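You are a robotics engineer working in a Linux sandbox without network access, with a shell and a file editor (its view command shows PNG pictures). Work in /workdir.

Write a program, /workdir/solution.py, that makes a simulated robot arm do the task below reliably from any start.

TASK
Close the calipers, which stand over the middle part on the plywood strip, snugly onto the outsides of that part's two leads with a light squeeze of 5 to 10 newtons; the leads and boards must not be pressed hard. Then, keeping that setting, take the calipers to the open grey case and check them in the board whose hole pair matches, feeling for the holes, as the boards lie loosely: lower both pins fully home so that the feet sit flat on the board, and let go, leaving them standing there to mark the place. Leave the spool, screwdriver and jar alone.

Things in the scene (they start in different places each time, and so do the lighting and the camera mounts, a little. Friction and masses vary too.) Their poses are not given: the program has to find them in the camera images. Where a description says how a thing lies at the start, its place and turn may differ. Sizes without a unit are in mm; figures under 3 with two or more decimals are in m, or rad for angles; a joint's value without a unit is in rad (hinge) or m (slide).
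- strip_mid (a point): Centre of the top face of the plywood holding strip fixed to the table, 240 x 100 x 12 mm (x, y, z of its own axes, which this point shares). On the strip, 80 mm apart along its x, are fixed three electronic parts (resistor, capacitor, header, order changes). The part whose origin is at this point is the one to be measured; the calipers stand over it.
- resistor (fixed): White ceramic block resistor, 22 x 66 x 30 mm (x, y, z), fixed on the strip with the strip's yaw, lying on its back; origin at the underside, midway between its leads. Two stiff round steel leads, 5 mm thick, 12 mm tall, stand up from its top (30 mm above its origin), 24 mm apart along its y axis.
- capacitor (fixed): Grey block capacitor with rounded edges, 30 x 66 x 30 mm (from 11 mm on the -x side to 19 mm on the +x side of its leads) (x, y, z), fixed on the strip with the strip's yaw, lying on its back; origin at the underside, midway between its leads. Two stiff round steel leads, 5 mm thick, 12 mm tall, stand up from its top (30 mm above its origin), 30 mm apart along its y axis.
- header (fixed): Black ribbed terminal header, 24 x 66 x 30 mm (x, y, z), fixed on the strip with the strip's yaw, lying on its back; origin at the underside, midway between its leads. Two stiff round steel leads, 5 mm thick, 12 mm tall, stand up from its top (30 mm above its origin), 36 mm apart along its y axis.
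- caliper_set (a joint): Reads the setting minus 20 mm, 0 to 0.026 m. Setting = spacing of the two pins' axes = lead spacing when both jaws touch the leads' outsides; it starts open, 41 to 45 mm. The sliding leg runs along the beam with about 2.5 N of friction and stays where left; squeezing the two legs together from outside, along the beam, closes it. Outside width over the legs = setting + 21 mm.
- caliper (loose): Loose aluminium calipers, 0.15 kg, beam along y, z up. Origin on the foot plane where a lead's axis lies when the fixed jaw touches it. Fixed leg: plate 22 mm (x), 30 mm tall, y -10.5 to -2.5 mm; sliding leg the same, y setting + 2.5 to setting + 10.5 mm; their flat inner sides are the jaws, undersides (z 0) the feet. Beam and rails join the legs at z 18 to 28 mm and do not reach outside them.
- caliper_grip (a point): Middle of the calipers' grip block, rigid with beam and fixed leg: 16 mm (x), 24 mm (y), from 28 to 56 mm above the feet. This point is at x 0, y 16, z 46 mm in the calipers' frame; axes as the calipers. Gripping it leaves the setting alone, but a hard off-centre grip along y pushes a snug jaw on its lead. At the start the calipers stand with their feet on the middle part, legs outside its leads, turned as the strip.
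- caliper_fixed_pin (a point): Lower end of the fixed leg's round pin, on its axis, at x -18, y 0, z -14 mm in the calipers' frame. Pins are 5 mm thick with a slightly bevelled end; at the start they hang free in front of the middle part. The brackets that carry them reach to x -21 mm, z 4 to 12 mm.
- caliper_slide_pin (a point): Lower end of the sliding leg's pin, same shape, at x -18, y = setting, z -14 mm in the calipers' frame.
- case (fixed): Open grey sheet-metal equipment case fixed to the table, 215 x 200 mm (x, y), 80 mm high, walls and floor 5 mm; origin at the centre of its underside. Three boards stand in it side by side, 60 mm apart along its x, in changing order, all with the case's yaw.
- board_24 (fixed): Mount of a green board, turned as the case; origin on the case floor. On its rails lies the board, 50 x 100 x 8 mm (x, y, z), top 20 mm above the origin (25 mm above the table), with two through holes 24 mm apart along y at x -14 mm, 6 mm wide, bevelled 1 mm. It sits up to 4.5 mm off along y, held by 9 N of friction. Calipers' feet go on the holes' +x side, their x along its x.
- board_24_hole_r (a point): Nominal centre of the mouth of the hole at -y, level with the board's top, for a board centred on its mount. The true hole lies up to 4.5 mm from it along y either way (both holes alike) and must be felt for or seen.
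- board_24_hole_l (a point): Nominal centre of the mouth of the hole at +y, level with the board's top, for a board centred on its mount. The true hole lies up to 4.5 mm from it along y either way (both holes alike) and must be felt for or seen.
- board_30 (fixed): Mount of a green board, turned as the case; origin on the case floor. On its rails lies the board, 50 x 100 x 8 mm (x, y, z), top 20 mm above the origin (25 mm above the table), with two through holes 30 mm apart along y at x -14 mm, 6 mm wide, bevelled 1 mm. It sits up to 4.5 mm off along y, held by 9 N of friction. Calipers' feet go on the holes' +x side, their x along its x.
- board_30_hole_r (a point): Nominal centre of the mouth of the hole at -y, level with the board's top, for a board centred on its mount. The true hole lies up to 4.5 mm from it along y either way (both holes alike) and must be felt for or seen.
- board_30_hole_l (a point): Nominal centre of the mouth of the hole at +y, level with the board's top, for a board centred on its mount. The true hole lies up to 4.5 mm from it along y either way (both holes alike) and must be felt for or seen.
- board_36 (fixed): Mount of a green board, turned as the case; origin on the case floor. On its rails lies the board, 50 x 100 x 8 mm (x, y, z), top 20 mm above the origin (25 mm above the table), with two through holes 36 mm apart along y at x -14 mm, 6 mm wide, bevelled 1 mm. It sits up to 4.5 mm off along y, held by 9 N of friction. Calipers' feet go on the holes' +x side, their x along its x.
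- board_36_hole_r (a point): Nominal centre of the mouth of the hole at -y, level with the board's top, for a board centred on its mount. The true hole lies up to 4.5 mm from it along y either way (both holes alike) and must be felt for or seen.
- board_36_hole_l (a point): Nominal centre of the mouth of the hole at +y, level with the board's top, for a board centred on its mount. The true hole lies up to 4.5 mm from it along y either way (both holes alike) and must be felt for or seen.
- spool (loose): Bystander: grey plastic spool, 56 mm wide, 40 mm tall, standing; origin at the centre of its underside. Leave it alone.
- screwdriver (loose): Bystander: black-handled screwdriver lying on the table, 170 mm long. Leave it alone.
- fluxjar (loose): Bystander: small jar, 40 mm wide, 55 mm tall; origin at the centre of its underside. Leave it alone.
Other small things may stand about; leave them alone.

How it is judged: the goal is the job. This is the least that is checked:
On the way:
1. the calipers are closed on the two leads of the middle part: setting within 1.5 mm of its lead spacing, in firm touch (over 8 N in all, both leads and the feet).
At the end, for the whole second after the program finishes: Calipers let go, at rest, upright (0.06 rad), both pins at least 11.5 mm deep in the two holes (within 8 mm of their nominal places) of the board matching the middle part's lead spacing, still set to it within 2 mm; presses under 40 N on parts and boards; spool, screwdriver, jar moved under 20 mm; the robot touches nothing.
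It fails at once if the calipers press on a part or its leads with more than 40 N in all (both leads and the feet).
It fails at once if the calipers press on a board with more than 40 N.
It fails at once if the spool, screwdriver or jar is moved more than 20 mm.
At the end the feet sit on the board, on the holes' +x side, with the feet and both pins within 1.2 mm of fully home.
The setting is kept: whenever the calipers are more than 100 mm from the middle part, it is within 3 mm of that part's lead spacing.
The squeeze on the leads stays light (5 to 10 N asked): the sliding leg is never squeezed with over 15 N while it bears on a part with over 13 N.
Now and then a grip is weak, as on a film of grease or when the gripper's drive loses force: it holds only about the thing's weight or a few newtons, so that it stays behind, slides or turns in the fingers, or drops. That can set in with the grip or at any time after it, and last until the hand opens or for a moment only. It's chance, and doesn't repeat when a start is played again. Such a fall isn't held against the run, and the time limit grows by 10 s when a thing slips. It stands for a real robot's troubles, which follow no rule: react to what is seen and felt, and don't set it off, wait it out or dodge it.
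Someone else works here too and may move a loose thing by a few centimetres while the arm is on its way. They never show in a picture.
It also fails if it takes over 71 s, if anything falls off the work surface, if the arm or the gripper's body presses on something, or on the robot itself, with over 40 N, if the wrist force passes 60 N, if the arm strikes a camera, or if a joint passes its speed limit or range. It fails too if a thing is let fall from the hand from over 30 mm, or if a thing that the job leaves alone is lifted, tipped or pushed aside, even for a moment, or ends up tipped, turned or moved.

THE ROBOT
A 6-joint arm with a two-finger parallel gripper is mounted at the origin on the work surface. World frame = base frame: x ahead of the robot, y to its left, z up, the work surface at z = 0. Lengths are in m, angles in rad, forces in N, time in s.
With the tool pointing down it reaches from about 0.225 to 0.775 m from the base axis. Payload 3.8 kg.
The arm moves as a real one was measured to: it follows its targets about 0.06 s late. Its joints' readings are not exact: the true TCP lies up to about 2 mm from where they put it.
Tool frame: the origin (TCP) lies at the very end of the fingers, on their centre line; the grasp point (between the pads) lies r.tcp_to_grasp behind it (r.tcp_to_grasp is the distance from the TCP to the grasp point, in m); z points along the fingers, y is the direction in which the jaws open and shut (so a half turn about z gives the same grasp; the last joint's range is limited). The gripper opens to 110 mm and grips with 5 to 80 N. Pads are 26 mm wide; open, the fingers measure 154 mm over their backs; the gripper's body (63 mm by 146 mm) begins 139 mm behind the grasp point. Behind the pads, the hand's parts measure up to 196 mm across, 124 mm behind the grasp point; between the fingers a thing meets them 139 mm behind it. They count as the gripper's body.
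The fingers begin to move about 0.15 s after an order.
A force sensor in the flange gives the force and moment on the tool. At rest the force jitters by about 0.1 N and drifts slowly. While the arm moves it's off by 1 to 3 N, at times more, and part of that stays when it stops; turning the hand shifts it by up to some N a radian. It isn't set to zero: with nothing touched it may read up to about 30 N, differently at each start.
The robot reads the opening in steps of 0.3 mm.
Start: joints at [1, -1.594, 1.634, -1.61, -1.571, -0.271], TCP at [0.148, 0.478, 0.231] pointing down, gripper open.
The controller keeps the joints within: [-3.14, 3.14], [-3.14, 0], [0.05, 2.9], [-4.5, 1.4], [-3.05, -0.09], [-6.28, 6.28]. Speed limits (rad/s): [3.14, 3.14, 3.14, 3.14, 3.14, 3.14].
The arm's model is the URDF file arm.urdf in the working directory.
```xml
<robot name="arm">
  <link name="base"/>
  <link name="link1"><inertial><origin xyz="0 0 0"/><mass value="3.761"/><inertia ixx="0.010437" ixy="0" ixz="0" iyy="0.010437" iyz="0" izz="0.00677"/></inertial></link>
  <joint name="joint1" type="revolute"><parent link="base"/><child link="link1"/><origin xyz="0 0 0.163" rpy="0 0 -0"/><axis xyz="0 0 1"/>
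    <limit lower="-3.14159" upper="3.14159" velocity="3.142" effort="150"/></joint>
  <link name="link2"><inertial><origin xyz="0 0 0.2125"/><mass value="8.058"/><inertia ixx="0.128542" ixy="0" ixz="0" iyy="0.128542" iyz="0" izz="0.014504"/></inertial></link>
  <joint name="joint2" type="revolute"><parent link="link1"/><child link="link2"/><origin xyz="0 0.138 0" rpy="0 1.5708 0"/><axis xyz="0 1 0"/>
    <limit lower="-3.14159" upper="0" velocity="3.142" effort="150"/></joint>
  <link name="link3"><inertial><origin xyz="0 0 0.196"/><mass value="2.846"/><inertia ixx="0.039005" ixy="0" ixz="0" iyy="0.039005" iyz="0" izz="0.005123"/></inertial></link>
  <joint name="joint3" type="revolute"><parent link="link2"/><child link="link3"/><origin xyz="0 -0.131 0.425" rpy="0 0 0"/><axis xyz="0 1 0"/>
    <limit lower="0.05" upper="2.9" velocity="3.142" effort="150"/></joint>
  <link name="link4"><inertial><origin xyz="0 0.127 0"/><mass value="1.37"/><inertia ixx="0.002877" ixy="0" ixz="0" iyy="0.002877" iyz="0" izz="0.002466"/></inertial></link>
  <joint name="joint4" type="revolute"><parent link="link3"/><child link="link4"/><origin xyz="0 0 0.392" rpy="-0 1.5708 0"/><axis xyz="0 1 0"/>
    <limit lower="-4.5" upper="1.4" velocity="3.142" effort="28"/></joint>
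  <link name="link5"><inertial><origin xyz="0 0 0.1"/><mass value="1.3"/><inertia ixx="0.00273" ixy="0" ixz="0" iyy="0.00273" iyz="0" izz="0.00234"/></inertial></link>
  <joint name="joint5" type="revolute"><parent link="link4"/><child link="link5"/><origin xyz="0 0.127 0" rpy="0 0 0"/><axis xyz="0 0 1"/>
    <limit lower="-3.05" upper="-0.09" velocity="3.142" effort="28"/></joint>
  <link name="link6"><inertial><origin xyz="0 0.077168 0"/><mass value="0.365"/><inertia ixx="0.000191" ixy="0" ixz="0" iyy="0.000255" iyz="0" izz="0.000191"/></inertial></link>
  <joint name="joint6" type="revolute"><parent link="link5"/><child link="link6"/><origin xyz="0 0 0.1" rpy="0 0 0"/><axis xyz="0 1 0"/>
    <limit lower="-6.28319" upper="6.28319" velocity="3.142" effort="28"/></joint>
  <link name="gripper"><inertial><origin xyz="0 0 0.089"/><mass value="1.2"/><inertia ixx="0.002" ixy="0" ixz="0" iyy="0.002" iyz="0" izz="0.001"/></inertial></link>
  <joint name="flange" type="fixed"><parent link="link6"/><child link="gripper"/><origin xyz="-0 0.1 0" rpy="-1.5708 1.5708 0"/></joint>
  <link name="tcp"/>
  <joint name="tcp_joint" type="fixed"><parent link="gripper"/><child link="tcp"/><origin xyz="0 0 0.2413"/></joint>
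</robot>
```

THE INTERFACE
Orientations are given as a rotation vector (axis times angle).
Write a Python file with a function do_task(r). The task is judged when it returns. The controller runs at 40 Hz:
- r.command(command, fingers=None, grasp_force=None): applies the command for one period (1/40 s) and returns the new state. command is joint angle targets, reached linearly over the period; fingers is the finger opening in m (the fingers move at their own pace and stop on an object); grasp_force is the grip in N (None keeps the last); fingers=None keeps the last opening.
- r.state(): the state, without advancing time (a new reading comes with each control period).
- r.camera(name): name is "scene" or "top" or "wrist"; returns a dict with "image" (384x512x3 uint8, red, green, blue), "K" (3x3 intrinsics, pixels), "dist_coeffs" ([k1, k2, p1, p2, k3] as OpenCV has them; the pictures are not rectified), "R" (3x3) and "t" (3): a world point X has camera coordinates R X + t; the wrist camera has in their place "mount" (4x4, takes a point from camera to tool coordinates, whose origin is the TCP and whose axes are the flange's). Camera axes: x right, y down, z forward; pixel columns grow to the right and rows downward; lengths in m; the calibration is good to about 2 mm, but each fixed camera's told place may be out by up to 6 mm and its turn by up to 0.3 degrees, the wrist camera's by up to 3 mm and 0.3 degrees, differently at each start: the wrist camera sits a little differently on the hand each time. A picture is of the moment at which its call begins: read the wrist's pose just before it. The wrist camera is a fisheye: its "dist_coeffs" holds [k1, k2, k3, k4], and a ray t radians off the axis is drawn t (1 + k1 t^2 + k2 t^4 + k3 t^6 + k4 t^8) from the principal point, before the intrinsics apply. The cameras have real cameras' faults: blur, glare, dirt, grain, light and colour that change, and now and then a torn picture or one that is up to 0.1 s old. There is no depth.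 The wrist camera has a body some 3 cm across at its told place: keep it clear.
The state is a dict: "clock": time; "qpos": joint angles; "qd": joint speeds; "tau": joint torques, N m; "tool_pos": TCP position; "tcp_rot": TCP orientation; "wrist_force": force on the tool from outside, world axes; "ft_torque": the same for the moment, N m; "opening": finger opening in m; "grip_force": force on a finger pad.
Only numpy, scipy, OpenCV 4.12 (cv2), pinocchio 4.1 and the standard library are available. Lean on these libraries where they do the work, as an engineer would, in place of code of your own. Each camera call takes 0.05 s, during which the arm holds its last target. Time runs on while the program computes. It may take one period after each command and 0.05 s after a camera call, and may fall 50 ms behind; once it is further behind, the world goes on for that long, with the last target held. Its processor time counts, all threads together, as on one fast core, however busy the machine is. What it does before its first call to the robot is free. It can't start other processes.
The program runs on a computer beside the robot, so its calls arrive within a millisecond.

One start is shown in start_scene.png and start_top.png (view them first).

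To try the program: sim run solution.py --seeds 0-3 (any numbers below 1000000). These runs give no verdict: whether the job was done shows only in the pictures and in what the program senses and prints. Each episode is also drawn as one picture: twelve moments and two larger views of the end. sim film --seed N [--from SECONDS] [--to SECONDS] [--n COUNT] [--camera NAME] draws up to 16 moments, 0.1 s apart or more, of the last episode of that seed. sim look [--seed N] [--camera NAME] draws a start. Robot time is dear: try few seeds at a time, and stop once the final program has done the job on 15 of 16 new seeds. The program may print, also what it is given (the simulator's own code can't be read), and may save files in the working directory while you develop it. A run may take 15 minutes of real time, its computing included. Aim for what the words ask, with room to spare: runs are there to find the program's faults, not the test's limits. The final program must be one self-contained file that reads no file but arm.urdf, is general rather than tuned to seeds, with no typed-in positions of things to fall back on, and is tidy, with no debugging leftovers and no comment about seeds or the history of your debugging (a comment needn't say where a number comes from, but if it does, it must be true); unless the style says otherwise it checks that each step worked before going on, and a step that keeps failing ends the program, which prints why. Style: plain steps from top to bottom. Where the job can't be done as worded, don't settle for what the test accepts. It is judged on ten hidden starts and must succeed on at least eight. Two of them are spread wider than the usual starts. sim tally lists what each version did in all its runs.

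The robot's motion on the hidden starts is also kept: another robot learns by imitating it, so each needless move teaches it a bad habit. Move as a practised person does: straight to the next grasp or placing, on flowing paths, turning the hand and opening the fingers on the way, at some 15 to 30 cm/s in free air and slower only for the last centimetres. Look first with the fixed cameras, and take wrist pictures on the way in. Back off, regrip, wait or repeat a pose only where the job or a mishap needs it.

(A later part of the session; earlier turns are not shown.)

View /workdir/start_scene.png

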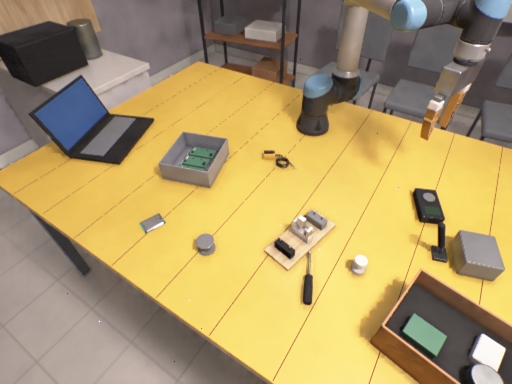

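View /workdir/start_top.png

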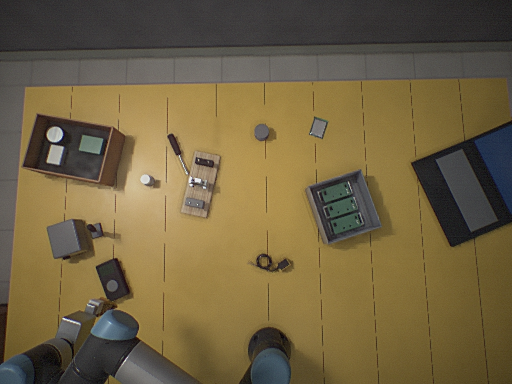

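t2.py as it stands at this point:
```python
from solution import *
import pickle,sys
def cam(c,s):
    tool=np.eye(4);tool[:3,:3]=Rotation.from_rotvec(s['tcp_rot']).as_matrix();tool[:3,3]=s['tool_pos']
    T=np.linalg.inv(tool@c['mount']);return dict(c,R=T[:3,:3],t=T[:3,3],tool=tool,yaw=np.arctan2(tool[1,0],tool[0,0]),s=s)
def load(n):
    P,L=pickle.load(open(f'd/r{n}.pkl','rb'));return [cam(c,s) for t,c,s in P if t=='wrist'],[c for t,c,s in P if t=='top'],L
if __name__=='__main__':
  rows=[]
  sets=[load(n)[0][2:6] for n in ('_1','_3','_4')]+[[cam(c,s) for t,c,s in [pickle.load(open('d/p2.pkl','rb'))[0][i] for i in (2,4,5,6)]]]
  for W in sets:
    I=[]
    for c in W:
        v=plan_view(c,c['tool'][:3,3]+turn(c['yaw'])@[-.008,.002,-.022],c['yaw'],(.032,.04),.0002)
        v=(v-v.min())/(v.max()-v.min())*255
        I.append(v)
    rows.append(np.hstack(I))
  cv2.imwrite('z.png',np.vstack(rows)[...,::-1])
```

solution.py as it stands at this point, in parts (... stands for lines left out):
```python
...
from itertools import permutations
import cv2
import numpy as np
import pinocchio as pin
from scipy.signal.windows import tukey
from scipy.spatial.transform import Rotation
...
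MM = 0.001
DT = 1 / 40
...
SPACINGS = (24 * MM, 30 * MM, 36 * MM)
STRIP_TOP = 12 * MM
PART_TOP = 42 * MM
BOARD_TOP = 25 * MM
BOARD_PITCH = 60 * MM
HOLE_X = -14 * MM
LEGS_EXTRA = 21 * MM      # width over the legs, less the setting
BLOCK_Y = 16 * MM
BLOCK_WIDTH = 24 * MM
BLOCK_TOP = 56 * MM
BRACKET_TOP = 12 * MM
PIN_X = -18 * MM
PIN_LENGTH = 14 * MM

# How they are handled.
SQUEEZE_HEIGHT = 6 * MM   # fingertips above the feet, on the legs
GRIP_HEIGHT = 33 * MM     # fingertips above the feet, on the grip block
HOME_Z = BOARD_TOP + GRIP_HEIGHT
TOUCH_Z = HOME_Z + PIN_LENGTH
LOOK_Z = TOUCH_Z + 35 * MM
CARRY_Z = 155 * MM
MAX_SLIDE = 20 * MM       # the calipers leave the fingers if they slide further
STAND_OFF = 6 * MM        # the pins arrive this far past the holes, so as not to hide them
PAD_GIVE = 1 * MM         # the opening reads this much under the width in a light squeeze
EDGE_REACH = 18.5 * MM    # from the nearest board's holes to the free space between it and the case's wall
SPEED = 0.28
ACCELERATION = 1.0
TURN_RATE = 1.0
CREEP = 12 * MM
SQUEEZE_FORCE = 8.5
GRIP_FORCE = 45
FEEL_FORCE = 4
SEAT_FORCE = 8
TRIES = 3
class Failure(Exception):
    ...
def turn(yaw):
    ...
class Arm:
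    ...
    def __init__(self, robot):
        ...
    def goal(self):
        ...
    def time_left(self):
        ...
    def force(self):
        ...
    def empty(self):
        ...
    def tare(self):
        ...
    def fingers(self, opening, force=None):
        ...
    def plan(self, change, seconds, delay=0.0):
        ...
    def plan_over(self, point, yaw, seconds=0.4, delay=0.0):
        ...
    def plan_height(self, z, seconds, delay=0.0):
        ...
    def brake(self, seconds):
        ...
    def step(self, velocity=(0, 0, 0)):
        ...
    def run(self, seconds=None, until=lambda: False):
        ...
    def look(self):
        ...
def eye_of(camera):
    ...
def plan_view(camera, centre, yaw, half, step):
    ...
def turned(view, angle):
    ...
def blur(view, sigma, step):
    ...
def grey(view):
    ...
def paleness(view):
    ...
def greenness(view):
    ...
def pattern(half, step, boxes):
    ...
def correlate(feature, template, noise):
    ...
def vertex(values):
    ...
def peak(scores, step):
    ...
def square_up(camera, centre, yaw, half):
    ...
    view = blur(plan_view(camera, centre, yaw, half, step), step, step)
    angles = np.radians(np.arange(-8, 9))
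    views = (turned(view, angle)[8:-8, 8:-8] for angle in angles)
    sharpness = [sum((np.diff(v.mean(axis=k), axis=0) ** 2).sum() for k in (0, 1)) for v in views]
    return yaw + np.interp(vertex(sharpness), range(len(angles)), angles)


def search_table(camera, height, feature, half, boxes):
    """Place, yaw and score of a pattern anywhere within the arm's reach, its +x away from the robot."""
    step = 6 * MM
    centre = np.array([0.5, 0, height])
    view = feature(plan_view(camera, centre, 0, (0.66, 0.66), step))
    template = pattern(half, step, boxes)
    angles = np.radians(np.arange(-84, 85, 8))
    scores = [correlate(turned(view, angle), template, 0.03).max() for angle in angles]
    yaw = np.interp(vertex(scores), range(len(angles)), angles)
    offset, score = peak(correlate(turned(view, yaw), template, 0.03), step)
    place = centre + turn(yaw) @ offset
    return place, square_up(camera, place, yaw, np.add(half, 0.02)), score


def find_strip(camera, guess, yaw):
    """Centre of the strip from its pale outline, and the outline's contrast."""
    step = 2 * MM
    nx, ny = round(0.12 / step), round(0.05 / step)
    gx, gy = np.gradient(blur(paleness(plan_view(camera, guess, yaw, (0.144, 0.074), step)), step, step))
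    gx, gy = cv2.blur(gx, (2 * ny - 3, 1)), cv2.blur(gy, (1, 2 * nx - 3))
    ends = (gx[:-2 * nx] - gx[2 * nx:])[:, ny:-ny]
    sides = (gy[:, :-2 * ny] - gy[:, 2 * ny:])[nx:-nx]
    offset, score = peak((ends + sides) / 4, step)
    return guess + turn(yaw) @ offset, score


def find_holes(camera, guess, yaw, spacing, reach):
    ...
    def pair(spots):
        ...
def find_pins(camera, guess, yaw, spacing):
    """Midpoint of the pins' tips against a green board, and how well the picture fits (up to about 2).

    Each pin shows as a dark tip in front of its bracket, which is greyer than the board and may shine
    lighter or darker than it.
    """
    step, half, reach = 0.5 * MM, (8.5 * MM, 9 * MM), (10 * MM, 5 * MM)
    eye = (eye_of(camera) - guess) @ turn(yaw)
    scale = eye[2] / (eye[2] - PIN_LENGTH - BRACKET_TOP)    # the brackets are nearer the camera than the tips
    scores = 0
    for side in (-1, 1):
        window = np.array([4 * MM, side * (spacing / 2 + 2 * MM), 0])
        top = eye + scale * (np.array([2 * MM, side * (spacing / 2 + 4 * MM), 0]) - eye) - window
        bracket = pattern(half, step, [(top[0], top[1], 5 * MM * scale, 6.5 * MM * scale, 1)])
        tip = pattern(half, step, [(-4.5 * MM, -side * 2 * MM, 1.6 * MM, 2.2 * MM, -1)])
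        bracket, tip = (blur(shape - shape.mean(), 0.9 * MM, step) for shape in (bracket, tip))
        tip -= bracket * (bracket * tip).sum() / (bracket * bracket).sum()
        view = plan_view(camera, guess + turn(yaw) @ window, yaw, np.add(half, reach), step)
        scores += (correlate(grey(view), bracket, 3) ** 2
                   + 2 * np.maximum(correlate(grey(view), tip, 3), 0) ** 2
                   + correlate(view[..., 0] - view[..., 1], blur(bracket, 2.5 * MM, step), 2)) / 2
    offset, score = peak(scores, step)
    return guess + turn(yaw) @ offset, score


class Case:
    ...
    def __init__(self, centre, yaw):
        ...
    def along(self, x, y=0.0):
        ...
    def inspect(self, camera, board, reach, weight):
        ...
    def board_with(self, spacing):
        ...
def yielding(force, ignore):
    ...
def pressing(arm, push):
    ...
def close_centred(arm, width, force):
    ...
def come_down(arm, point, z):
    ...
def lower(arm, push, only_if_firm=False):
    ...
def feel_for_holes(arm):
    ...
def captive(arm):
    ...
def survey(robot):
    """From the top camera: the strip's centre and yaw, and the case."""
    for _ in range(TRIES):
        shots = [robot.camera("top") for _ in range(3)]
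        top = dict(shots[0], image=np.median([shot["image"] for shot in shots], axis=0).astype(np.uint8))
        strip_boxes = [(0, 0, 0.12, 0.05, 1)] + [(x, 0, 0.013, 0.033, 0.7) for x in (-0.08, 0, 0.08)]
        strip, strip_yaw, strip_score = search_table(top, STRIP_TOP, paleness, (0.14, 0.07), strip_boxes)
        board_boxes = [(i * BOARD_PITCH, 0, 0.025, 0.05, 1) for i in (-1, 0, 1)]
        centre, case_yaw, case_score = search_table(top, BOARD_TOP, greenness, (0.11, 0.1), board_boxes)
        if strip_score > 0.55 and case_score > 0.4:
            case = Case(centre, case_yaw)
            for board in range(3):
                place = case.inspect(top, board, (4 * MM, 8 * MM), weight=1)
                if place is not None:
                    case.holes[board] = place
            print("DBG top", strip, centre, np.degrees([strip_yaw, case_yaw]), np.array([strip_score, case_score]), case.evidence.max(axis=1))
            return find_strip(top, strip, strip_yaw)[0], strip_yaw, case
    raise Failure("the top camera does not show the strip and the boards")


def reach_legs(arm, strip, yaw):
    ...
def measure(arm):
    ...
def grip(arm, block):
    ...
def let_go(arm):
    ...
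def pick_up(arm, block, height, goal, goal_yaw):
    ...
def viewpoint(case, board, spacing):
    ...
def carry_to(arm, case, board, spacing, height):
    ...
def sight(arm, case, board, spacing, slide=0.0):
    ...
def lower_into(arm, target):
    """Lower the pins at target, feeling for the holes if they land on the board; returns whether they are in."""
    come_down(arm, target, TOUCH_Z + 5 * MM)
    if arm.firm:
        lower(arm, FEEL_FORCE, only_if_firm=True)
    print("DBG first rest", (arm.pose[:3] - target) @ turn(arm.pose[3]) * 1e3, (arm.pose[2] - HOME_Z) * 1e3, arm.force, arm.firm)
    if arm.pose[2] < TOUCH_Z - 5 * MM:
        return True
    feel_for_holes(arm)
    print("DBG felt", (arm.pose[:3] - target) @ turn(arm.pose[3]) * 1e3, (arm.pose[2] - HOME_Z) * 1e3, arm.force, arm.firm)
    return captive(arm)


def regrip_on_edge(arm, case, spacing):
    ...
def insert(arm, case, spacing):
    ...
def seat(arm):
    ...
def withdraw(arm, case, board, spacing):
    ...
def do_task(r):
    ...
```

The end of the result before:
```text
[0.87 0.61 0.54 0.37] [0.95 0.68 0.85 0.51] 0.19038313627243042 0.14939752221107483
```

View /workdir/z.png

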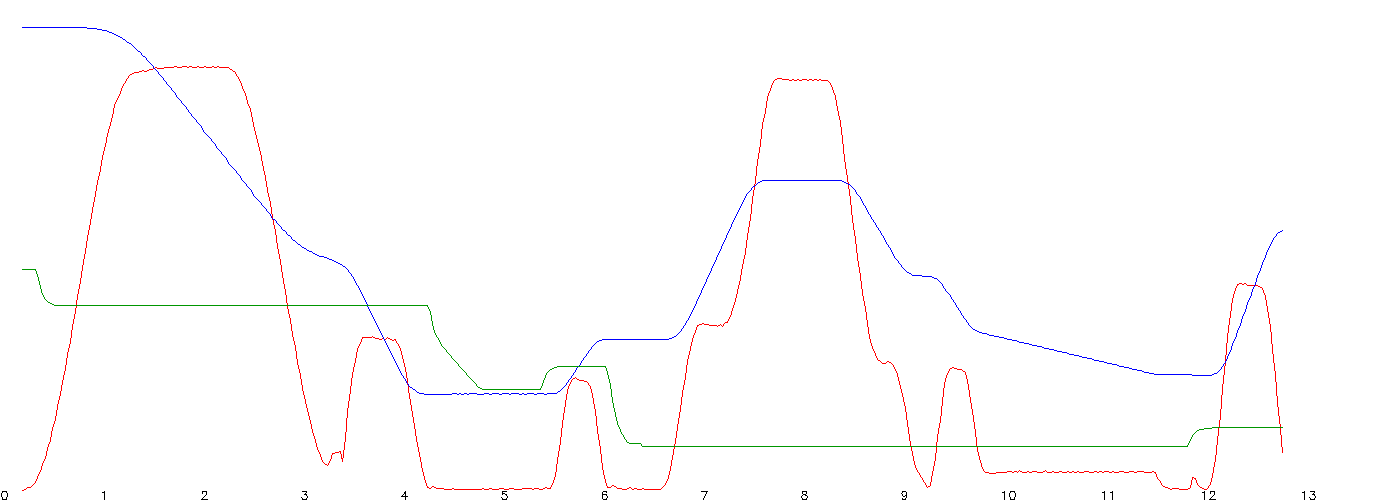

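```bash
cd /workdir; cat > t8.py <<'E'
from t2 import *
import glob
np.set_printoptions(precision=2,suppress=True,linewidth=200)
tops={}
for f in sorted(glob.glob('d/r*.pkl')):
    W,T,L=load(f[3:-4]); tops[round(T[0]['t'][0],5)]=dict(T[0],image=np.median([s['image'] for s in T],axis=0).astype(np.uint8))
bx=[(i*.06,0,.025,.05,1) for i in(-1,0,1)];half=(.11,.1)
sb=[(0,0,.12,.05,1)]+[(x,0,.013,.033,.7) for x in (-.08,0,.08)]
for name,ft,half,bx,z in (('case',greenness,half,bx,.025),('strip',paleness,(.14,.07),sb,.012)):
 for sig,noise,w in ((1e-4,.03,0),(.006,.03,0),(.009,.02,0),(.006,.015,0),(.006,.02,1)):
  if name=='strip' and w: continue
  res=[]
  for top in tops.values():
    c=np.array([.5,0,z]);V=plan_view(top,c,0,(.66,.66),.006);v=ft(V);t=blur(pattern(half,.006,bx),sig,.006);p,y,s=search_table(top,z,ft,half,bx);b=0;s=0
    if w: t=blur(pattern((.135,.13),.006,bx),sig,.006); t2=pattern((.135,.13),.006,[(0,0,.11,.104,1)]);v2=paleness(V)
    for a in np.radians(np.arange(-84,85,8)):
        m=correlate(turned(v,a),t,noise)
        if w: m=(m+correlate(turned(v2,a),t2,noise))/2
        q=((p-c)@turn(a))[:2]/.006+(np.array(m.shape)-1)/2;i,j=q.astype(int);s=max(s,m[max(i-3,0):i+4,max(j-3,0):j+4].max());m[max(i-18,0):i+18,max(j-18,0):j+18]=0;b=max(b,m.max())
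    res.append([s,b])
  res=np.array(res);print(name,len(res),sig,noise,w,res.min(0),res.max(0),(res[:,0]-res[:,1]).min().round(2))
E
python3 t8.py
```

```text
case 27 0.0001 0.03 0 [0.53 0.37] [0.85 0.51] 0.15
case 27 0.006 0.03 0 [0.53 0.41] [0.84 0.55] 0.11
case 27 0.009 0.02 0 [0.65 0.48] [0.88 0.6 ] 0.15
case 27 0.006 0.015 0 [0.72 0.47] [0.91 0.59] 0.21
case 27 0.006 0.02 1 [0.74 0.34] [0.9  0.47] 0.32
strip 27 0.0001 0.03 0 [0.84 0.61] [0.94 0.68] 0.17
strip 27 0.006 0.03 0 [0.86 0.63] [0.95 0.7 ] 0.16
strip 27 0.009 0.02 0 [0.86 0.65] [0.95 0.71] 0.16
strip 27 0.006 0.015 0 [0.88 0.65] [0.96 0.7 ] 0.18
```

```bash
cd /workdir; python3 - <<'E'
s=open('solution.py').read()
def rep(a,b):
    global s
    assert a in s,a
    s=s.replace(a,b)
a=s.index('def search_table');b=s.index('def find_strip')
s=s[:a]+'''def search_table(camera, height, half, cues):
    """Rough place, yaw and score of a thing anywhere ahead of the robot, its +x taken to point away.

    Each cue is a colour feature and the boxes in which the thing shows it.
    """
    step = 6 * MM
    centre = np.array([0.5, 0, height])
    view = plan_view(camera, centre, 0, (0.66, 0.66), step)
    cues = [(feature(view), blur(pattern(half, step, boxes), step, step)) for feature, boxes in cues]

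    def scores(angle):
        return np.mean([correlate(turned(seen, angle), template, 0.02) for seen, template in cues], axis=0)

    angles = np.radians(np.arange(-84, 85, 8))
    yaw = np.interp(vertex([scores(angle).max() for angle in angles]), range(len(angles)), angles)
    offset, score = peak(scores(yaw), step)
    place = centre + turn(yaw) @ offset
    return place, square_up(camera, place, yaw, np.add(half, 10 * MM)), score


def find_boards(camera, guess, yaw):
    """Centre of the three green boards."""
    step, half = 2 * MM, (0.1, 0.07)
    green = greenness(plan_view(camera, guess, yaw, np.add(half, 20 * MM), step))
    offset, _ = peak(correlate(green, pattern(half, step, BOARD_BOXES), 0.02), step)
    return guess + turn(yaw) @ offset


'''+s[b:]
a=s.index("        strip_boxes = ");b=s.index("            for board in range(3):")
s=s[:a]+'''        strip, strip_yaw, strip_score = search_table(top, STRIP_TOP, (0.14, 0.07), [(paleness, STRIP_BOXES)])
        centre, case_yaw, case_score = search_table(top, BOARD_TOP, (0.135, 0.13),
                                                    [(greenness, BOARD_BOXES), (paleness, CASE_BOXES)])
        if strip_score > 0.7 and case_score > 0.5:
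            case = Case(find_boards(top, centre, case_yaw), case_yaw)
'''+s[b:]
rep('''
# How they are handled.''','''
# How they look from above: boxes of (x, y, half x, half y, weight).
STRIP_BOXES = [(0, 0, 0.12, 0.05, 1)] + [(x, 0, 0.013, 0.033, 0.7) for x in (-0.08, 0, 0.08)]
BOARD_BOXES = [(i * BOARD_PITCH, 0, 0.025, 0.05, 1) for i in (-1, 0, 1)]
CASE_BOXES = [(0, 0, 0.11, 0.104, 1)]

# How they are handled.''')
rep("(10 * MM, 5 * MM)","(10 * MM, 6.5 * MM)")
rep('''    if arm.pose[2] < TOUCH_Z - 5 * MM:
        return True''','''    if arm.pose[2] < TOUCH_Z - 3 * MM:
        return True''')
open('dbg.py','w').write(s)
open('solution.py','w').write(''.join(l for l in s.splitlines(True) if 'DBG' not in l))
E
cat > t9.py <<'E'
from t2 import *
import solution as S, glob, time, v2
np.set_printoptions(precision=2,suppress=True,linewidth=200)
seen=set()
class R:
    def __init__(s,T):s.T=T;s.i=0
    def camera(s,n):s.i+=1;return s.T[s.i%3]
import io,contextlib
for f in sorted(glob.glob('d/r*.pkl')):
    W,T,L=load(f[3:-4]);k=round(T[0]['t'][0],5)
    if k in seen:continue
    seen.add(k);t=time.process_time();a,y,c=S.survey(R(T));t=time.process_time()-t
    with contextlib.redirect_stdout(io.StringIO()): a0,y0,cy0,h0=v2.survey(R(T))
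    print(f,(a-a0)[:2]*1e3,np.degrees([y-y0,c.yaw-cy0]),np.array([np.linalg.norm(c.holes[c.board_with(s)]-h0[s]) for s in SPACINGS])*1e3,c.evidence.max(1),round(t,2))
E
python3 t9.py; cat solution.py
```

```text
d/r_1.pkl [-0.01 -0.01] [-0.08  0.05] [0.04 0.03 0.03] [0.18 0.38 0.31] 0.14
d/r_10.pkl [-0.03 -0.01] [-0.04 -0.06] [0.06 0.03 0.06] [0.28 0.43 0.37] 0.12
d/r_100.pkl [ 0.08 -0.  ] [ 0.06 -0.08] [0.02 0.03 0.  ] [0.27 0.54 0.43] 0.13
d/r_101.pkl [0. 0.] [-0.02 -0.2 ] [0.02 0.05 0.01] [0.17 0.4  0.36] 0.13
d/r_102.pkl [-0.   -0.04] [-0.   0.3] [0.04 0.01 0.03] [0.38 0.39 0.41] 0.12
d/r_103.pkl [0.02 0.03] [0.03 0.15] [0.03 0.01 0.03] [0.32 0.47 0.33] 0.12
d/r_104.pkl [-0.    0.01] [-0.14 -0.07] [0.02 0.06 0.02] [0.44 0.53 0.39] 0.12
d/r_105.pkl [ 0.   -0.05] [-0.01  0.07] [0.01 0.   0.03] [0.31 0.29 0.43] 0.13
d/r_2.pkl [-0.   -0.01] [-0.02  0.16] [0.03 0.1  0.04] [0.22 0.37 0.4 ] 0.12
d/r_3.pkl [-0.01  0.01] [-0.1  -0.03] [0.05 0.02 0.02] [0.42 0.4  0.33] 0.13
d/r_4.pkl [-0.03  0.05] [0.22 0.07] [0.02 0.07 0.02] [0.22 0.51 0.35] 0.12
d/r_5.pkl [ 0.02 -0.03] [0.08 0.01] [0.02 0.01 0.01] [0.45 0.4  0.39] 0.12
d/r_6.pkl [ 0.04 -0.04] [-0.06  0.  ] [0.   0.02 0.  ] [0.35 0.52 0.42] 0.12
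d/r_9.pkl [0.01 0.  ] [-0.03  0.14] [0.02 0.08 0.02] [0.3  0.32 0.3 ] 0.12
d/rf_aim.pkl [0.01 0.03] [ 0.1  -0.08] [0.07 0.11 0.02] [0.19 0.35 0.57] 0.11
d/rf_deep.pkl [-0.03 -0.16] [ 0.24 -0.18] [0.09 0.03 0.01] [0.18 0.27 0.28] 0.12
d/rf_late.pkl [-0.08  0.06] [ 0.89 -0.  ] [0.03 0.06 0.02] [0.21 0.36 0.38] 0.11
d/rf_lift.pkl [ 0.03 -0.01] [-0.16 -0.02] [0.08 0.01 0.01] [0.46 0.38 0.45] 0.12
d/rf_order.pkl [0.03 0.03] [ 0.13 -0.07] [0.   0.01 0.02] [0.58 0.49 0.44] 0.12
d/rf_slide.pkl [-0.    0.02] [0.15 0.01] [0.06 0.04 0.01] [0.35 0.34 0.46] 0.12
d/rf_top.pkl [-0.04 -0.02] [0.17 0.14] [0.01 0.02 0.03] [0.39 0.23 0.36] 0.12
d/rf_weak.pkl [-0.02 -0.02] [ 0.1 -0.1] [0.01 0.04 0.03] [0.55 0.55 0.48] 0.12
d/rp_11.pkl [-0.01 -0.01] [0.01 0.24] [0.03 0.02 0.02] [0.09 0.25 0.2 ] 0.11
d/rp_12.pkl [ 0.02 -0.01] [-0.05  0.23] [0.01 0.02 0.01] [0.42 0.43 0.41] 0.12
d/rp_13.pkl [-0.02  0.05] [ 0.17 -0.06] [0.04 0.03 0.02] [0.17 0.19 0.28] 0.12
d/rp_7.pkl [0.01 0.04] [ 0.05 -0.06] [0.   0.03 0.05] [0.2  0.32 0.37] 0.11
d/rp_8.pkl [0.03 0.02] [-0.1  -0.04] [0.   0.   0.02] [0.47 0.47 0.37] 0.12
"""Set the calipers on the middle part's leads, then stand them in the matching board.

The hand points down throughout, its jaws along the calipers' beam and its camera on the pins' side.
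"""
from itertools import permutations

import cv2
import numpy as np
import pinocchio as pin
from scipy.signal.windows import tukey
from scipy.spatial.transform import Rotation

cv2.setNumThreads(1)

MM = 0.001
DT = 1 / 40

# The things, as the task describes them.
SPACINGS = (24 * MM, 30 * MM, 36 * MM)
STRIP_TOP = 12 * MM
PART_TOP = 42 * MM
BOARD_TOP = 25 * MM
BOARD_PITCH = 60 * MM
HOLE_X = -14 * MM
LEGS_EXTRA = 21 * MM      # width over the legs, less the setting
BLOCK_Y = 16 * MM
BLOCK_WIDTH = 24 * MM
BLOCK_TOP = 56 * MM
BRACKET_TOP = 12 * MM
PIN_X = -18 * MM
PIN_LENGTH = 14 * MM

# How they look from above: boxes of (x, y, half x, half y, weight).
STRIP_BOXES = [(0, 0, 0.12, 0.05, 1)] + [(x, 0, 0.013, 0.033, 0.7) for x in (-0.08, 0, 0.08)]
BOARD_BOXES = [(i * BOARD_PITCH, 0, 0.025, 0.05, 1) for i in (-1, 0, 1)]
CASE_BOXES = [(0, 0, 0.11, 0.104, 1)]

# How they are handled.
SQUEEZE_HEIGHT = 6 * MM   # fingertips above the feet, on the legs
GRIP_HEIGHT = 33 * MM     # fingertips above the feet, on the grip block
HOME_Z = BOARD_TOP + GRIP_HEIGHT
TOUCH_Z = HOME_Z + PIN_LENGTH
LOOK_Z = TOUCH_Z + 35 * MM
CARRY_Z = 155 * MM
MAX_SLIDE = 20 * MM       # the calipers leave the fingers if they slide further
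STAND_OFF = 6 * MM        # the pins arrive this far past the holes, so as not to hide them
PAD_GIVE = 1 * MM         # the opening reads this much under the width in a light squeeze
EDGE_REACH = 18.5 * MM    # from the nearest board's holes to the free space between it and the case's wall
SPEED = 0.28
ACCELERATION = 1.0
TURN_RATE = 1.0
CREEP = 12 * MM
SQUEEZE_FORCE = 8.5
GRIP_FORCE = 45
FEEL_FORCE = 4
SEAT_FORCE = 8
TRIES = 3


class Failure(Exception):
    """A step did not work; the text says why."""


def turn(yaw):
    c, s = np.cos(yaw), np.sin(yaw)
    return np.array([[c, -s, 0], [s, c, 0], [0, 0, 1.0]])


# ---------------------------------------------------------------- the arm

class Arm:
    """Moves the TCP in (x, y, z, yaw). Planned strokes may overlap in time, which rounds the corners."""

    def __init__(self, robot):
        self.model = pin.buildModelFromUrdf("arm.urdf")
        self.data = self.model.createData()
        self.tcp = self.model.getFrameId("tcp")
        self.robot = robot
        self.state = robot.state()
        self.q = np.array(self.state["qpos"])
        x_axis = Rotation.from_rotvec(self.state["tcp_rot"]).apply([1, 0, 0])
        self.pose = np.r_[self.state["tool_pos"], np.arctan2(x_axis[1], x_axis[0])]
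        self.queue = np.zeros((0, 4))
        self.forces = [self.state["wrist_force"]]
        self.zero = self.forces[0]
        self.hand = {}
        self.held = 0.0     # the opening when the calipers were gripped
        self.firm = False   # whether that grip has kept its force and opening ever since

    @property
    def goal(self):
        return self.pose + self.queue.sum(axis=0)

    @property
    def time_left(self):
        return len(self.queue) * DT

    @property
    def force(self):
        return self.forces[-1] - self.zero

    @property
    def empty(self):
        return self.state["opening"] < BLOCK_WIDTH / 2

    def tare(self):
        self.zero = np.mean(self.forces[-4:], axis=0)

    def fingers(self, opening, force=None):
        self.hand = {"fingers": opening, "grasp_force": force}

    def plan(self, change, seconds, delay=0.0):
        first, count = round(delay / DT), round(seconds / DT)
        speed = tukey(count + 2, 0.7)[1:-1]
        self.queue = np.pad(self.queue, ((0, max(0, first + count - len(self.queue))), (0, 0)))
        self.queue[first:first + count] += np.outer(speed / speed.sum(), change)

    def plan_over(self, point, yaw, seconds=0.4, delay=0.0):
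        """Plan a level stroke to above point; returns the time until it ends."""
        change = np.r_[point[:2], 0, yaw] - self.goal * [1, 1, 0, 1]
        distance = np.linalg.norm(change[:2])
        seconds = max(seconds, 1.55 * distance / SPEED, np.sqrt(7 * distance / ACCELERATION), abs(change[3]) / TURN_RATE)
        self.plan(change, seconds, delay)
        return delay + seconds

    def plan_height(self, z, seconds, delay=0.0):
        self.plan([0, 0, z - self.goal[2], 0], seconds, delay)

    def brake(self, seconds):
        count = min(round(seconds / DT), len(self.queue))
        self.queue = self.queue[:count] * np.linspace(1, 0, count + 2)[1:-1, None]
        self.run()

    def step(self, velocity=(0, 0, 0)):
        """One control period: the planned motion plus velocity."""
        self.pose = self.pose + self.queue[:1].sum(axis=0) + np.r_[velocity, 0] * DT
        self.queue = self.queue[1:]
        rotation = turn(self.pose[3]) @ np.diag([1.0, -1.0, -1.0])
        for _ in range(3):
            jacobian = pin.computeFrameJacobian(self.model, self.data, self.q, self.tcp, pin.LOCAL_WORLD_ALIGNED)
            pin.framesForwardKinematics(self.model, self.data, self.q)
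            now = self.data.oMf[self.tcp]
            error = np.r_[self.pose[:3] - now.translation, pin.log3(rotation @ now.rotation.T)]
            self.q = self.q + np.linalg.solve(jacobian, error)
        self.state = self.robot.command(self.q, **self.hand)
        self.forces = self.forces[-7:] + [self.state["wrist_force"]]
        if np.linalg.norm(self.forces[-1] - self.forces[0]) > 22:
            raise Failure("the hand bumped into something")
        if abs(self.state["opening"] - self.held) > 0.5 * MM or self.state["grip_force"] < 0.92 * GRIP_FORCE:
            self.firm = False

    def run(self, seconds=None, until=lambda: False):
        """Go on for a time, or to the end of the plan, unless until() comes true."""
        for _ in range(len(self.queue) if seconds is None else round(seconds / DT)):
            if until():
                break
            self.step()

    def look(self):
        """A wrist picture, with the camera's pose in the world and the TCP's place."""
        state = self.robot.state()
        camera = self.robot.camera("wrist")
        tool = np.eye(4)
        tool[:3, :3] = Rotation.from_rotvec(state["tcp_rot"]).as_matrix()
        tool[:3, 3] = state["tool_pos"]
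        to_camera = np.linalg.inv(tool @ camera["mount"])
        return dict(camera, R=to_camera[:3, :3], t=to_camera[:3, 3], tcp=tool[:3, 3])


# ---------------------------------------------------------------- seeing

def eye_of(camera):
    return -camera["t"] @ camera["R"]


def plan_view(camera, centre, yaw, half, step):
    """The picture redrawn as a map of the level plane through centre: rows along x, columns along y."""
    nx, ny = (round(h / step) for h in half)
    grid = np.mgrid[-nx:nx + 1, -ny:ny + 1, 0:1].reshape(3, -1).T * step
    x, y, z = ((grid @ turn(yaw).T + centre) @ camera["R"].T + camera["t"]).T
    k = camera["dist_coeffs"]
    if len(k) == 4:
        radius = np.hypot(x, y) + 1e-9
        angle = np.arctan2(radius, z)
        scale = angle * np.polyval([*k[::-1], 1], angle ** 2) / radius
        u, v = x * scale, y * scale
    else:
        x, y = x / z, y / z
        r2 = x * x + y * y
        scale = np.polyval([k[4], k[1], k[0], 1], r2)
        u = x * scale + 2 * k[2] * x * y + k[3] * (r2 + 2 * x * x)
        v = y * scale + 2 * k[3] * x * y + k[2] * (r2 + 2 * y * y)
    pixels = np.c_[u, v] * np.diag(camera["K"])[:2] + camera["K"][:2, 2]
    pixels = pixels.reshape(2 * nx + 1, 2 * ny + 1, 2).astype(np.float32)
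    view = cv2.remap(camera["image"], pixels, None, cv2.INTER_CUBIC, borderMode=cv2.BORDER_REPLICATE)
    return view.astype(np.float32) + 8    # the offset keeps colour ratios quiet in the dark


def turned(view, angle):
    """The plan view with its axes turned by angle about its centre."""
    rows, cols = view.shape[:2]
    matrix = cv2.getRotationMatrix2D(((cols - 1) / 2, (rows - 1) / 2), np.degrees(angle), 1)
    return cv2.warpAffine(view, matrix, (cols, rows), flags=cv2.INTER_LINEAR | cv2.WARP_INVERSE_MAP,
                          borderMode=cv2.BORDER_REPLICATE)


def blur(view, sigma, step):
    return cv2.GaussianBlur(view, (0, 0), sigma / step, borderType=cv2.BORDER_REPLICATE)


def grey(view):
    return cv2.cvtColor(view, cv2.COLOR_RGB2GRAY)


def paleness(view):
    return np.clip(view[..., 2] / np.maximum(view[..., 0], view[..., 1]), 0, 0.9)


def greenness(view):
    return np.clip(1 - np.maximum(view[..., 0], view[..., 2]) / view[..., 1], 0, 0.4)


def pattern(half, step, boxes):
    """A template made of boxes (x, y, half x, half y, value)."""
    nx, ny = (round(h / step) for h in half)
    x, y = np.mgrid[-nx:nx + 1, -ny:ny + 1] * step
    image = np.zeros(x.shape, np.float32)
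    for cx, cy, hx, hy, value in boxes:
        image += (value * np.clip((hx - abs(x - cx)) / step + 0.5, 0, 1)
                  * np.clip((hy - abs(y - cy)) / step + 0.5, 0, 1))
    return image


def correlate(feature, template, noise):
    """Normalised correlation, in which areas that vary less than noise score little."""
    template = (template - template.mean()) / template.std()
    rows, cols = (n // 2 for n in template.shape)
    mean, square = (cv2.blur(f, template.shape[::-1])[rows:-rows, cols:-cols] for f in (feature, feature ** 2))
    match = cv2.matchTemplate(feature, template, cv2.TM_CCORR) / template.size
    return match / np.sqrt(np.maximum(square - mean ** 2, 0) + noise ** 2)


def vertex(values):
    """Index of the largest value, refined by a parabola."""
    i = int(np.argmax(values))
    if not 0 < i < len(values) - 1:
        return float(i)
    a, b, c = values[i - 1:i + 2]
    return i + 0.5 * (a - c) / min(a - 2 * b + c, -1e-9)


def peak(scores, step):
    """Offset of a score map's peak from the map's centre, and the score there."""
    i, j = np.unravel_index(scores.argmax(), scores.shape)
    index = np.array([vertex(scores[:, j]), vertex(scores[i])])
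    return np.r_[(index - (np.array(scores.shape) - 1) / 2) * step, 0], float(scores[i, j])


def square_up(camera, centre, yaw, half):
    """The yaw at which a boxy thing's straight edges run along the plan view's rows and columns."""
    step = 1.5 * MM
    view = blur(plan_view(camera, centre, yaw, half, step), step, step)
    angles = np.radians(np.arange(-8, 9))
    views = (turned(view, angle)[8:-8, 8:-8] for angle in angles)
    sharpness = [sum((np.diff(v.mean(axis=k), axis=0) ** 2).sum() for k in (0, 1)) for v in views]
    return yaw + np.interp(vertex(sharpness), range(len(angles)), angles)


def search_table(camera, height, half, cues):
    """Rough place, yaw and score of a thing anywhere ahead of the robot, its +x taken to point away.

    Each cue is a colour feature and the boxes in which the thing shows it.
    """
    step = 6 * MM
    centre = np.array([0.5, 0, height])
    view = plan_view(camera, centre, 0, (0.66, 0.66), step)
    cues = [(feature(view), blur(pattern(half, step, boxes), step, step)) for feature, boxes in cues]

    def scores(angle):
        return np.mean([correlate(turned(seen, angle), template, 0.02) for seen, template in cues], axis=0)

    angles = np.radians(np.arange(-84, 85, 8))
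    yaw = np.interp(vertex([scores(angle).max() for angle in angles]), range(len(angles)), angles)
    offset, score = peak(scores(yaw), step)
    place = centre + turn(yaw) @ offset
    return place, square_up(camera, place, yaw, np.add(half, 10 * MM)), score


def find_boards(camera, guess, yaw):
    """Centre of the three green boards."""
    step, half = 2 * MM, (0.1, 0.07)
    green = greenness(plan_view(camera, guess, yaw, np.add(half, 20 * MM), step))
    offset, _ = peak(correlate(green, pattern(half, step, BOARD_BOXES), 0.02), step)
    return guess + turn(yaw) @ offset


def find_strip(camera, guess, yaw):
    """Centre of the strip from its pale outline, and the outline's contrast."""
    step = 2 * MM
    nx, ny = round(0.12 / step), round(0.05 / step)
    gx, gy = np.gradient(blur(paleness(plan_view(camera, guess, yaw, (0.144, 0.074), step)), step, step))
    gx, gy = cv2.blur(gx, (2 * ny - 3, 1)), cv2.blur(gy, (1, 2 * nx - 3))
    ends = (gx[:-2 * nx] - gx[2 * nx:])[:, ny:-ny]
    sides = (gy[:, :-2 * ny] - gy[:, 2 * ny:])[nx:-nx]
    offset, score = peak((ends + sides) / 4, step)
    return guess + turn(yaw) @ offset, score


def find_holes(camera, guess, yaw, spacing, reach):
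    """Midpoint of a pair of dark spots spacing apart, and the contrast of the fainter one."""
    step, ring = 0.5 * MM, 12
    half = round(spacing / 2 / step)
    view = grey(plan_view(camera, guess, yaw, np.add(reach, (ring * step, (ring + half) * step)), step))
    smooth = blur(view, 1.2 * MM, step)
    circle = cv2.circle(np.zeros((2 * ring + 1, 2 * ring + 1), np.uint8), (ring, ring), ring, 1)

    def pair(spots):
        spots = spots[ring:-ring, ring:-ring]
< truncated lines 346-382 >
...holes' midpoints and spacings."""

    def __init__(self, centre, yaw):
        self.yaw = yaw
        self.holes = np.array([centre + self.along(i * BOARD_PITCH + HOLE_X) for i in (-1, 0, 1)])
        self.evidence = np.zeros((3, len(SPACINGS)))

    def along(self, x, y=0.0):
        return turn(self.yaw) @ [x, y, 0]

    def inspect(self, camera, board, reach, weight):
        """Look for a board's holes; returns their midpoint, or None if they do not show."""
        pairs = [find_holes(camera, self.holes[board], self.yaw, spacing, reach) for spacing in SPACINGS]
        self.evidence[board] += [weight * max(contrast, 0) for _, contrast in pairs]
        place, contrast = max(pairs, key=lambda pair: pair[1])
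        return place if contrast > 0.08 else None

    def board_with(self, spacing):
        order = max(permutations(range(3)), key=lambda kinds: self.evidence[range(3), kinds].sum())
        return order.index(SPACINGS.index(spacing))


# ---------------------------------------------------------------- feeling

def yielding(force, ignore):
    """The velocity with which the hand gives way to the part of a force beyond ignore."""
    return np.clip(np.sign(force) * np.maximum(np.abs(force) - ignore, 0) * 2 * MM, -12 * MM, 12 * MM)


def pressing(arm, push):
    """The vertical velocity that lowers the hand until it bears with push, and eases off well above that."""
    load = max(arm.force[2], 0)
    return -CREEP * min(1.2 - load / push, 1) if load < push else yielding(load, push + 5) / 2


def close_centred(arm, width, force):
    """Close gently, from width, while the hand shifts sideways until both fingers bear alike."""
    side = turn(arm.pose[3])[:, 1]
    calm = 0
    for i in range(round(2.5 / DT)):
        arm.fingers(max(width - 55 * MM * i * DT, 0), force)
        if i < 7:       # the fingers have not arrived yet
            arm.tare()
        before = arm.state["opening"]
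        arm.step(side * yielding(arm.force @ side, 0.6))
        still = abs(arm.state["opening"] - before) < 0.4 * MM and abs(arm.force @ side) < 1.2
        calm = calm + 1 if still and arm.state["grip_force"] > 0.7 * force else 0
        if calm == 4:
            break


def come_down(arm, point, z):
    """Move over point and down to z, ending at creeping speed with the force sensor freshly zeroed."""
    seconds = arm.plan_over(point, arm.pose[3], 0.45)
    arm.plan_height(z + CREEP * (seconds + 0.2), seconds + 0.05)
    for _ in range(round((seconds + 0.2) / DT)):
        arm.step([0, 0, -CREEP])
    arm.tare()


def lower(arm, push, only_if_firm=False):
    """Lower the calipers, yielding sideways, until they rest on something with push."""
    calm = 0
    for _ in range(round(6 / DT)):
        velocity = yielding(arm.force, 0.8 + 0.1 * push)
        velocity[2] = pressing(arm, push)
        arm.step(velocity)
        calm = calm + 1 if arm.force[2] > 0.75 * push and np.linalg.norm(velocity[:2]) < 2 * MM else 0
        if calm == 4:
            return
        if not arm.firm and (only_if_firm or arm.pose[2] < HOME_Z - 1.5 * MM):
            return      # a weak grip cannot press: the fingers would only slide down onto the legs
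        if arm.pose[2] < HOME_Z - 7 * MM:
            raise Failure("the calipers met nothing where the board should be")


def feel_for_holes(arm):
    """Slide the pins lightly over the board in a widening spiral until they drop."""
    centre, top = arm.pose[:2].copy(), arm.pose[2]
    angle, gain, speed = 0.0, 1.5 * MM / (2 * np.pi), 8 * MM
    for _ in range(round(8 / DT)):
        if gain * angle > 4.5 * MM or not arm.firm or arm.pose[2] < TOUCH_Z - 5 * MM:
            return
        gap = centre + gain * angle * np.array([np.cos(angle), np.sin(angle)]) - arm.pose[:2]
        distance = np.linalg.norm(gap) + 1e-9
        if distance < 0.5 * MM or np.linalg.norm(arm.force[:2]) > 4:
            angle += speed * DT / (gain * np.hypot(1, angle))
        slide = gap / distance * min(distance / DT, speed) + yielding(arm.force[:2], 3)
        arm.step(np.r_[slide, pressing(arm, FEEL_FORCE)])
        if arm.pose[2] < top - 0.6 * MM:
            lower(arm, FEEL_FORCE, only_if_firm=True)
            top = arm.pose[2]


def captive(arm):
    """Whether the pins are in holes: they then resist a nudge both ways along the beam."""
    side, start = turn(arm.pose[3])[:, 1], arm.pose[:3].copy()
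    for way in (side, -side):
        while arm.force @ way > -4.5:
            if (arm.pose[:3] - start) @ way > 3 * MM:
                return False
            arm.step(way * 8 * MM)
    arm.plan_over(start, arm.pose[3], 0.2)
    arm.run()
    return True


# ---------------------------------------------------------------- the steps

def survey(robot):
    """From the top camera: the strip's centre and yaw, and the case."""
    for _ in range(TRIES):
        shots = [robot.camera("top") for _ in range(3)]
        top = dict(shots[0], image=np.median([shot["image"] for shot in shots], axis=0).astype(np.uint8))
        strip, strip_yaw, strip_score = search_table(top, STRIP_TOP, (0.14, 0.07), [(paleness, STRIP_BOXES)])
        centre, case_yaw, case_score = search_table(top, BOARD_TOP, (0.135, 0.13),
                                                    [(greenness, BOARD_BOXES), (paleness, CASE_BOXES)])
        if strip_score > 0.7 and case_score > 0.5:
            case = Case(find_boards(top, centre, case_yaw), case_yaw)
            for board in range(3):
                place = case.inspect(top, board, (4 * MM, 8 * MM), weight=1)
                if place is not None:
                    case.holes[board] = place
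            return find_strip(top, strip, strip_yaw)[0], strip_yaw, case
    raise Failure("the top camera does not show the strip and the boards")


def reach_legs(arm, strip, yaw):
    """Bring the open fingers down outside the calipers' legs; returns the strip as the wrist camera sees it."""
    arm.fingers(92 * MM)
    seconds = arm.plan_over(strip, yaw)
    arm.plan_height(PART_TOP + BLOCK_TOP + 17 * MM, seconds - 0.3, 0.5)
    arm.plan_height(PART_TOP + SQUEEZE_HEIGHT, 1.0, seconds - 0.1)
    arm.run(seconds + 0.05)
    for _ in range(TRIES):
        seen, contrast = find_strip(arm.look(), strip, yaw)
        if contrast > 0.012 and np.linalg.norm(seen - strip) < 20 * MM:
            arm.plan_over(seen, yaw, 0.5)
            arm.run(arm.time_left - 0.1)
            return seen
    raise Failure("the wrist camera does not show the strip")


def measure(arm):
    """Squeeze the legs onto the leads; returns the lead spacing and leaves the hand centred on the leads."""
    for _ in range(TRIES):
        close_centred(arm, 76 * MM, 5)
        arm.fingers(30 * MM, SQUEEZE_FORCE)
        arm.run(0.35)
        setting, force = arm.state["opening"] + PAD_GIVE - LEGS_EXTRA, arm.state["grip_force"]
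        spacing = min(SPACINGS, key=lambda s: abs(s - setting))
        if abs(spacing - setting) < 0.9 * MM and force > 0.85 * SQUEEZE_FORCE:
            arm.fingers(spacing + LEGS_EXTRA + 11 * MM)
            arm.run(0.2)
            return spacing
        print("the squeeze was not snug: squeezing again")
        arm.fingers(80 * MM)
        arm.run(0.4)
    raise Failure(f"the calipers did not close on the leads (setting {setting / MM:.1f} mm at {force:.1f} N)")


def grip(arm, block):
    """Take the calipers by the grip block, centring the hand on it before gripping hard."""
    for _ in range(TRIES):
        if np.linalg.norm(block - arm.pose[:3]) > 1 * MM:
            arm.plan_over(block, arm.pose[3], 0.45, 0.1)
            arm.plan_height(block[2], 0.55)
            arm.run(arm.time_left - 0.1)
        close_centred(arm, BLOCK_WIDTH + 8 * MM, 8)
        arm.fingers(0, GRIP_FORCE)
        arm.run(0.125)
        arm.held, arm.firm = arm.state["opening"], True
        arm.step()
        if abs(arm.held - BLOCK_WIDTH) < 4 * MM and arm.firm:
            return
        print("no firm grip: gripping again")
        let_go(arm)
    raise Failure("could not get a firm grip on the calipers' block")


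def let_go(arm):
    """Open only a little: fingers that have slid down between the legs must not spread them."""
    arm.fingers(BLOCK_WIDTH + 7 * MM)
    arm.run(0.3)


def pick_up(arm, block, height, goal, goal_yaw):
    """Grip the calipers and lift them clear, already bound for above goal."""
    yaw = arm.pose[3]
    for _ in range(TRIES):
        grip(arm, block)
        arm.plan_height(height, 1.1)
        arm.plan_over(goal, goal_yaw, delay=0.55)
        arm.run(until=lambda: not arm.firm or arm.pose[2] > block[2] + 9 * MM)
        if arm.firm:
            arm.run(until=lambda: arm.empty or arm.pose[2] > block[2] + 45 * MM)
            if not arm.empty:
                return
        print("the grip gave way at the lift: gripping again")
        arm.brake(0.15)
        if arm.empty:
            arm.fingers(BLOCK_WIDTH + 20 * MM)
            arm.plan_over(block, yaw, 0.35)
            arm.run()
        arm.tare()
        arm.plan_height(block[2], 0.3 + (arm.pose[2] - block[2]) / (40 * MM))
        arm.run(until=lambda: arm.force[2] > 6)
        arm.brake(0)
        if arm.pose[2] > block[2] + 8 * MM:
            raise Failure("the calipers slipped and no longer stand where they were")
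        let_go(arm)
    raise Failure("the calipers keep slipping at the lift")


def viewpoint(case, board, spacing):
    """Where the TCP holds the pins just past a board's holes, so that one picture shows both."""
    return case.holes[board] + case.along(STAND_OFF - PIN_X, BLOCK_Y - spacing / 2)


def carry_to(arm, case, board, spacing, height):
    """Go on to a board's viewpoint, coming down as the flight ends."""
    goal = viewpoint(case, board, spacing)
    if arm.pose[2] < TOUCH_Z + 20 * MM and not arm.time_left:      # rise off the board first
        arm.plan_height(height, 0.8)
        arm.plan_over(goal, case.yaw, delay=0.5)
    elif np.linalg.norm(goal[:2] - arm.goal[:2]) > 1 * MM:
        arm.plan_over(goal, case.yaw)
    arm.run(arm.time_left - 0.5, until=lambda: arm.empty)
    if abs(height - arm.goal[2]) > 1 * MM:
        arm.plan_height(height, 0.85)
    arm.run(until=lambda: arm.empty)
    if arm.empty:
        arm.brake(0.4)
        raise Failure("the calipers fell out of the fingers")


def sight(arm, case, board, spacing, slide=0.0):
    """Measure a board's holes and the pins in the same pictures, so that the camera's own errors drop out.

    Updates the case and returns the pins' offset from the TCP. What no picture shows is left as expected.
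    """
    expected = case.along(PIN_X, spacing / 2 - BLOCK_Y) - [0, 0, GRIP_HEIGHT + PIN_LENGTH + slide]
    holes, pins = [], []
    for _ in range(5):
        camera = arm.look()
        tips, fit = find_pins(camera, camera["tcp"] + expected, case.yaw, spacing)
        if fit > 1:
            pins.append(tips - camera["tcp"])
        place = case.inspect(camera, board, (7 * MM, 10 * MM), weight=2)
        if place is not None:
            holes.append(place)
        if all(len(seen) > 1 and np.linalg.norm(seen[-1] - seen[-2]) < 0.7 * MM for seen in (holes, pins)):
            break
    if holes:
        case.holes[board] = np.median(holes, axis=0)
    return np.median(pins, axis=0) if pins else expected


def lower_into(arm, target):
    """Lower the pins at target, feeling for the holes if they land on the board; returns whether they are in."""
    come_down(arm, target, TOUCH_Z + 5 * MM)
    if arm.firm:
        lower(arm, FEEL_FORCE, only_if_firm=True)
    if arm.pose[2] < TOUCH_Z - 3 * MM:
        return True
    feel_for_holes(arm)
    return captive(arm)


def regrip_on_edge(arm, case, spacing):
    """After a slip, stand the calipers on the nearest board, pins over its free edge, and take them afresh."""
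    print("the calipers slipped in the fingers: setting them down to grip again")
    carry_to(arm, case, 0, spacing, LOOK_Z + MAX_SLIDE / 2)
    pins = sight(arm, case, 0, spacing, slide=MAX_SLIDE / 3)
    spot = case.holes[0] + case.along(-EDGE_REACH)
    arm.plan_over(spot - pins, case.yaw, 0.5)
    arm.run(0.3)
    come_down(arm, spot - pins, HOME_Z + MAX_SLIDE + 2 * MM)
    lower(arm, FEEL_FORCE)
    let_go(arm)
    across = (arm.pose[:3] - spot) @ case.along(0, 1)
    block = np.r_[(spot + case.along(-PIN_X, across))[:2], HOME_Z]
    pick_up(arm, block, LOOK_Z, viewpoint(case, case.board_with(spacing), spacing), case.yaw)


def insert(arm, case, spacing):
    """Carry the calipers to the matching board and put the pins in its holes; returns that board."""
    for _ in range(TRIES + 1):
        board = case.board_with(spacing)
        carry_to(arm, case, board, spacing, LOOK_Z)
        if arm.firm:
            pins = sight(arm, case, board, spacing)
            if case.board_with(spacing) != board:
                print("seen from close, this board does not match: going to the one that does")
                continue
            if lower_into(arm, case.holes[board] - pins):
                return board
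            print("the pins are not in the holes")
        if not arm.firm:
            regrip_on_edge(arm, case, spacing)
    raise Failure("the pins did not find the holes")


def seat(arm):
    """Press the feet flat on the board and let go."""
    for _ in range(TRIES):
        lower(arm, SEAT_FORCE)
        firm, height = arm.firm, arm.pose[2] - HOME_Z
        if firm and height > 4 * MM:
            raise Failure(f"the calipers stick {height / MM:.1f} mm short of home")
        let_go(arm)
        if firm:
            return
        print("the calipers slipped in the fingers: gripping again to press them home")
        grip(arm, np.r_[arm.pose[:2], HOME_Z])
    raise Failure("the calipers keep slipping as they are pressed home")


def withdraw(arm, case, board, spacing):
    """Rise out of the case and see that the calipers were left standing in the holes."""
    arm.plan_height(0.13, 0.8)
    arm.run()
    home = case.holes[board] - [0, 0, PIN_LENGTH]
    for _ in range(TRIES):
        pins, fit = find_pins(arm.look(), home, case.yaw, spacing)
        if fit > 0.6 and np.linalg.norm(pins - home) < 4 * MM:
            return
    raise Failure("the calipers are not seen standing in the holes")


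def do_task(r):
    arm = Arm(r)
    try:
        strip, strip_yaw, case = survey(r)
        seen = reach_legs(arm, strip, strip_yaw)
        case.holes += seen - strip      # the top camera is out by much the same at the case as at the strip
        spacing = measure(arm)
        block = np.r_[arm.pose[:2], PART_TOP + GRIP_HEIGHT] + turn(strip_yaw) @ [0, BLOCK_Y - spacing / 2, 0]
        pick_up(arm, block, CARRY_Z, viewpoint(case, case.board_with(spacing), spacing), case.yaw)
        board = insert(arm, case, spacing)
        seat(arm)
        withdraw(arm, case, board, spacing)
        print(f"done: the calipers stand in the {spacing / MM:.0f} mm board")
    except Failure as reason:
        print(f"stopped: {reason}")
```

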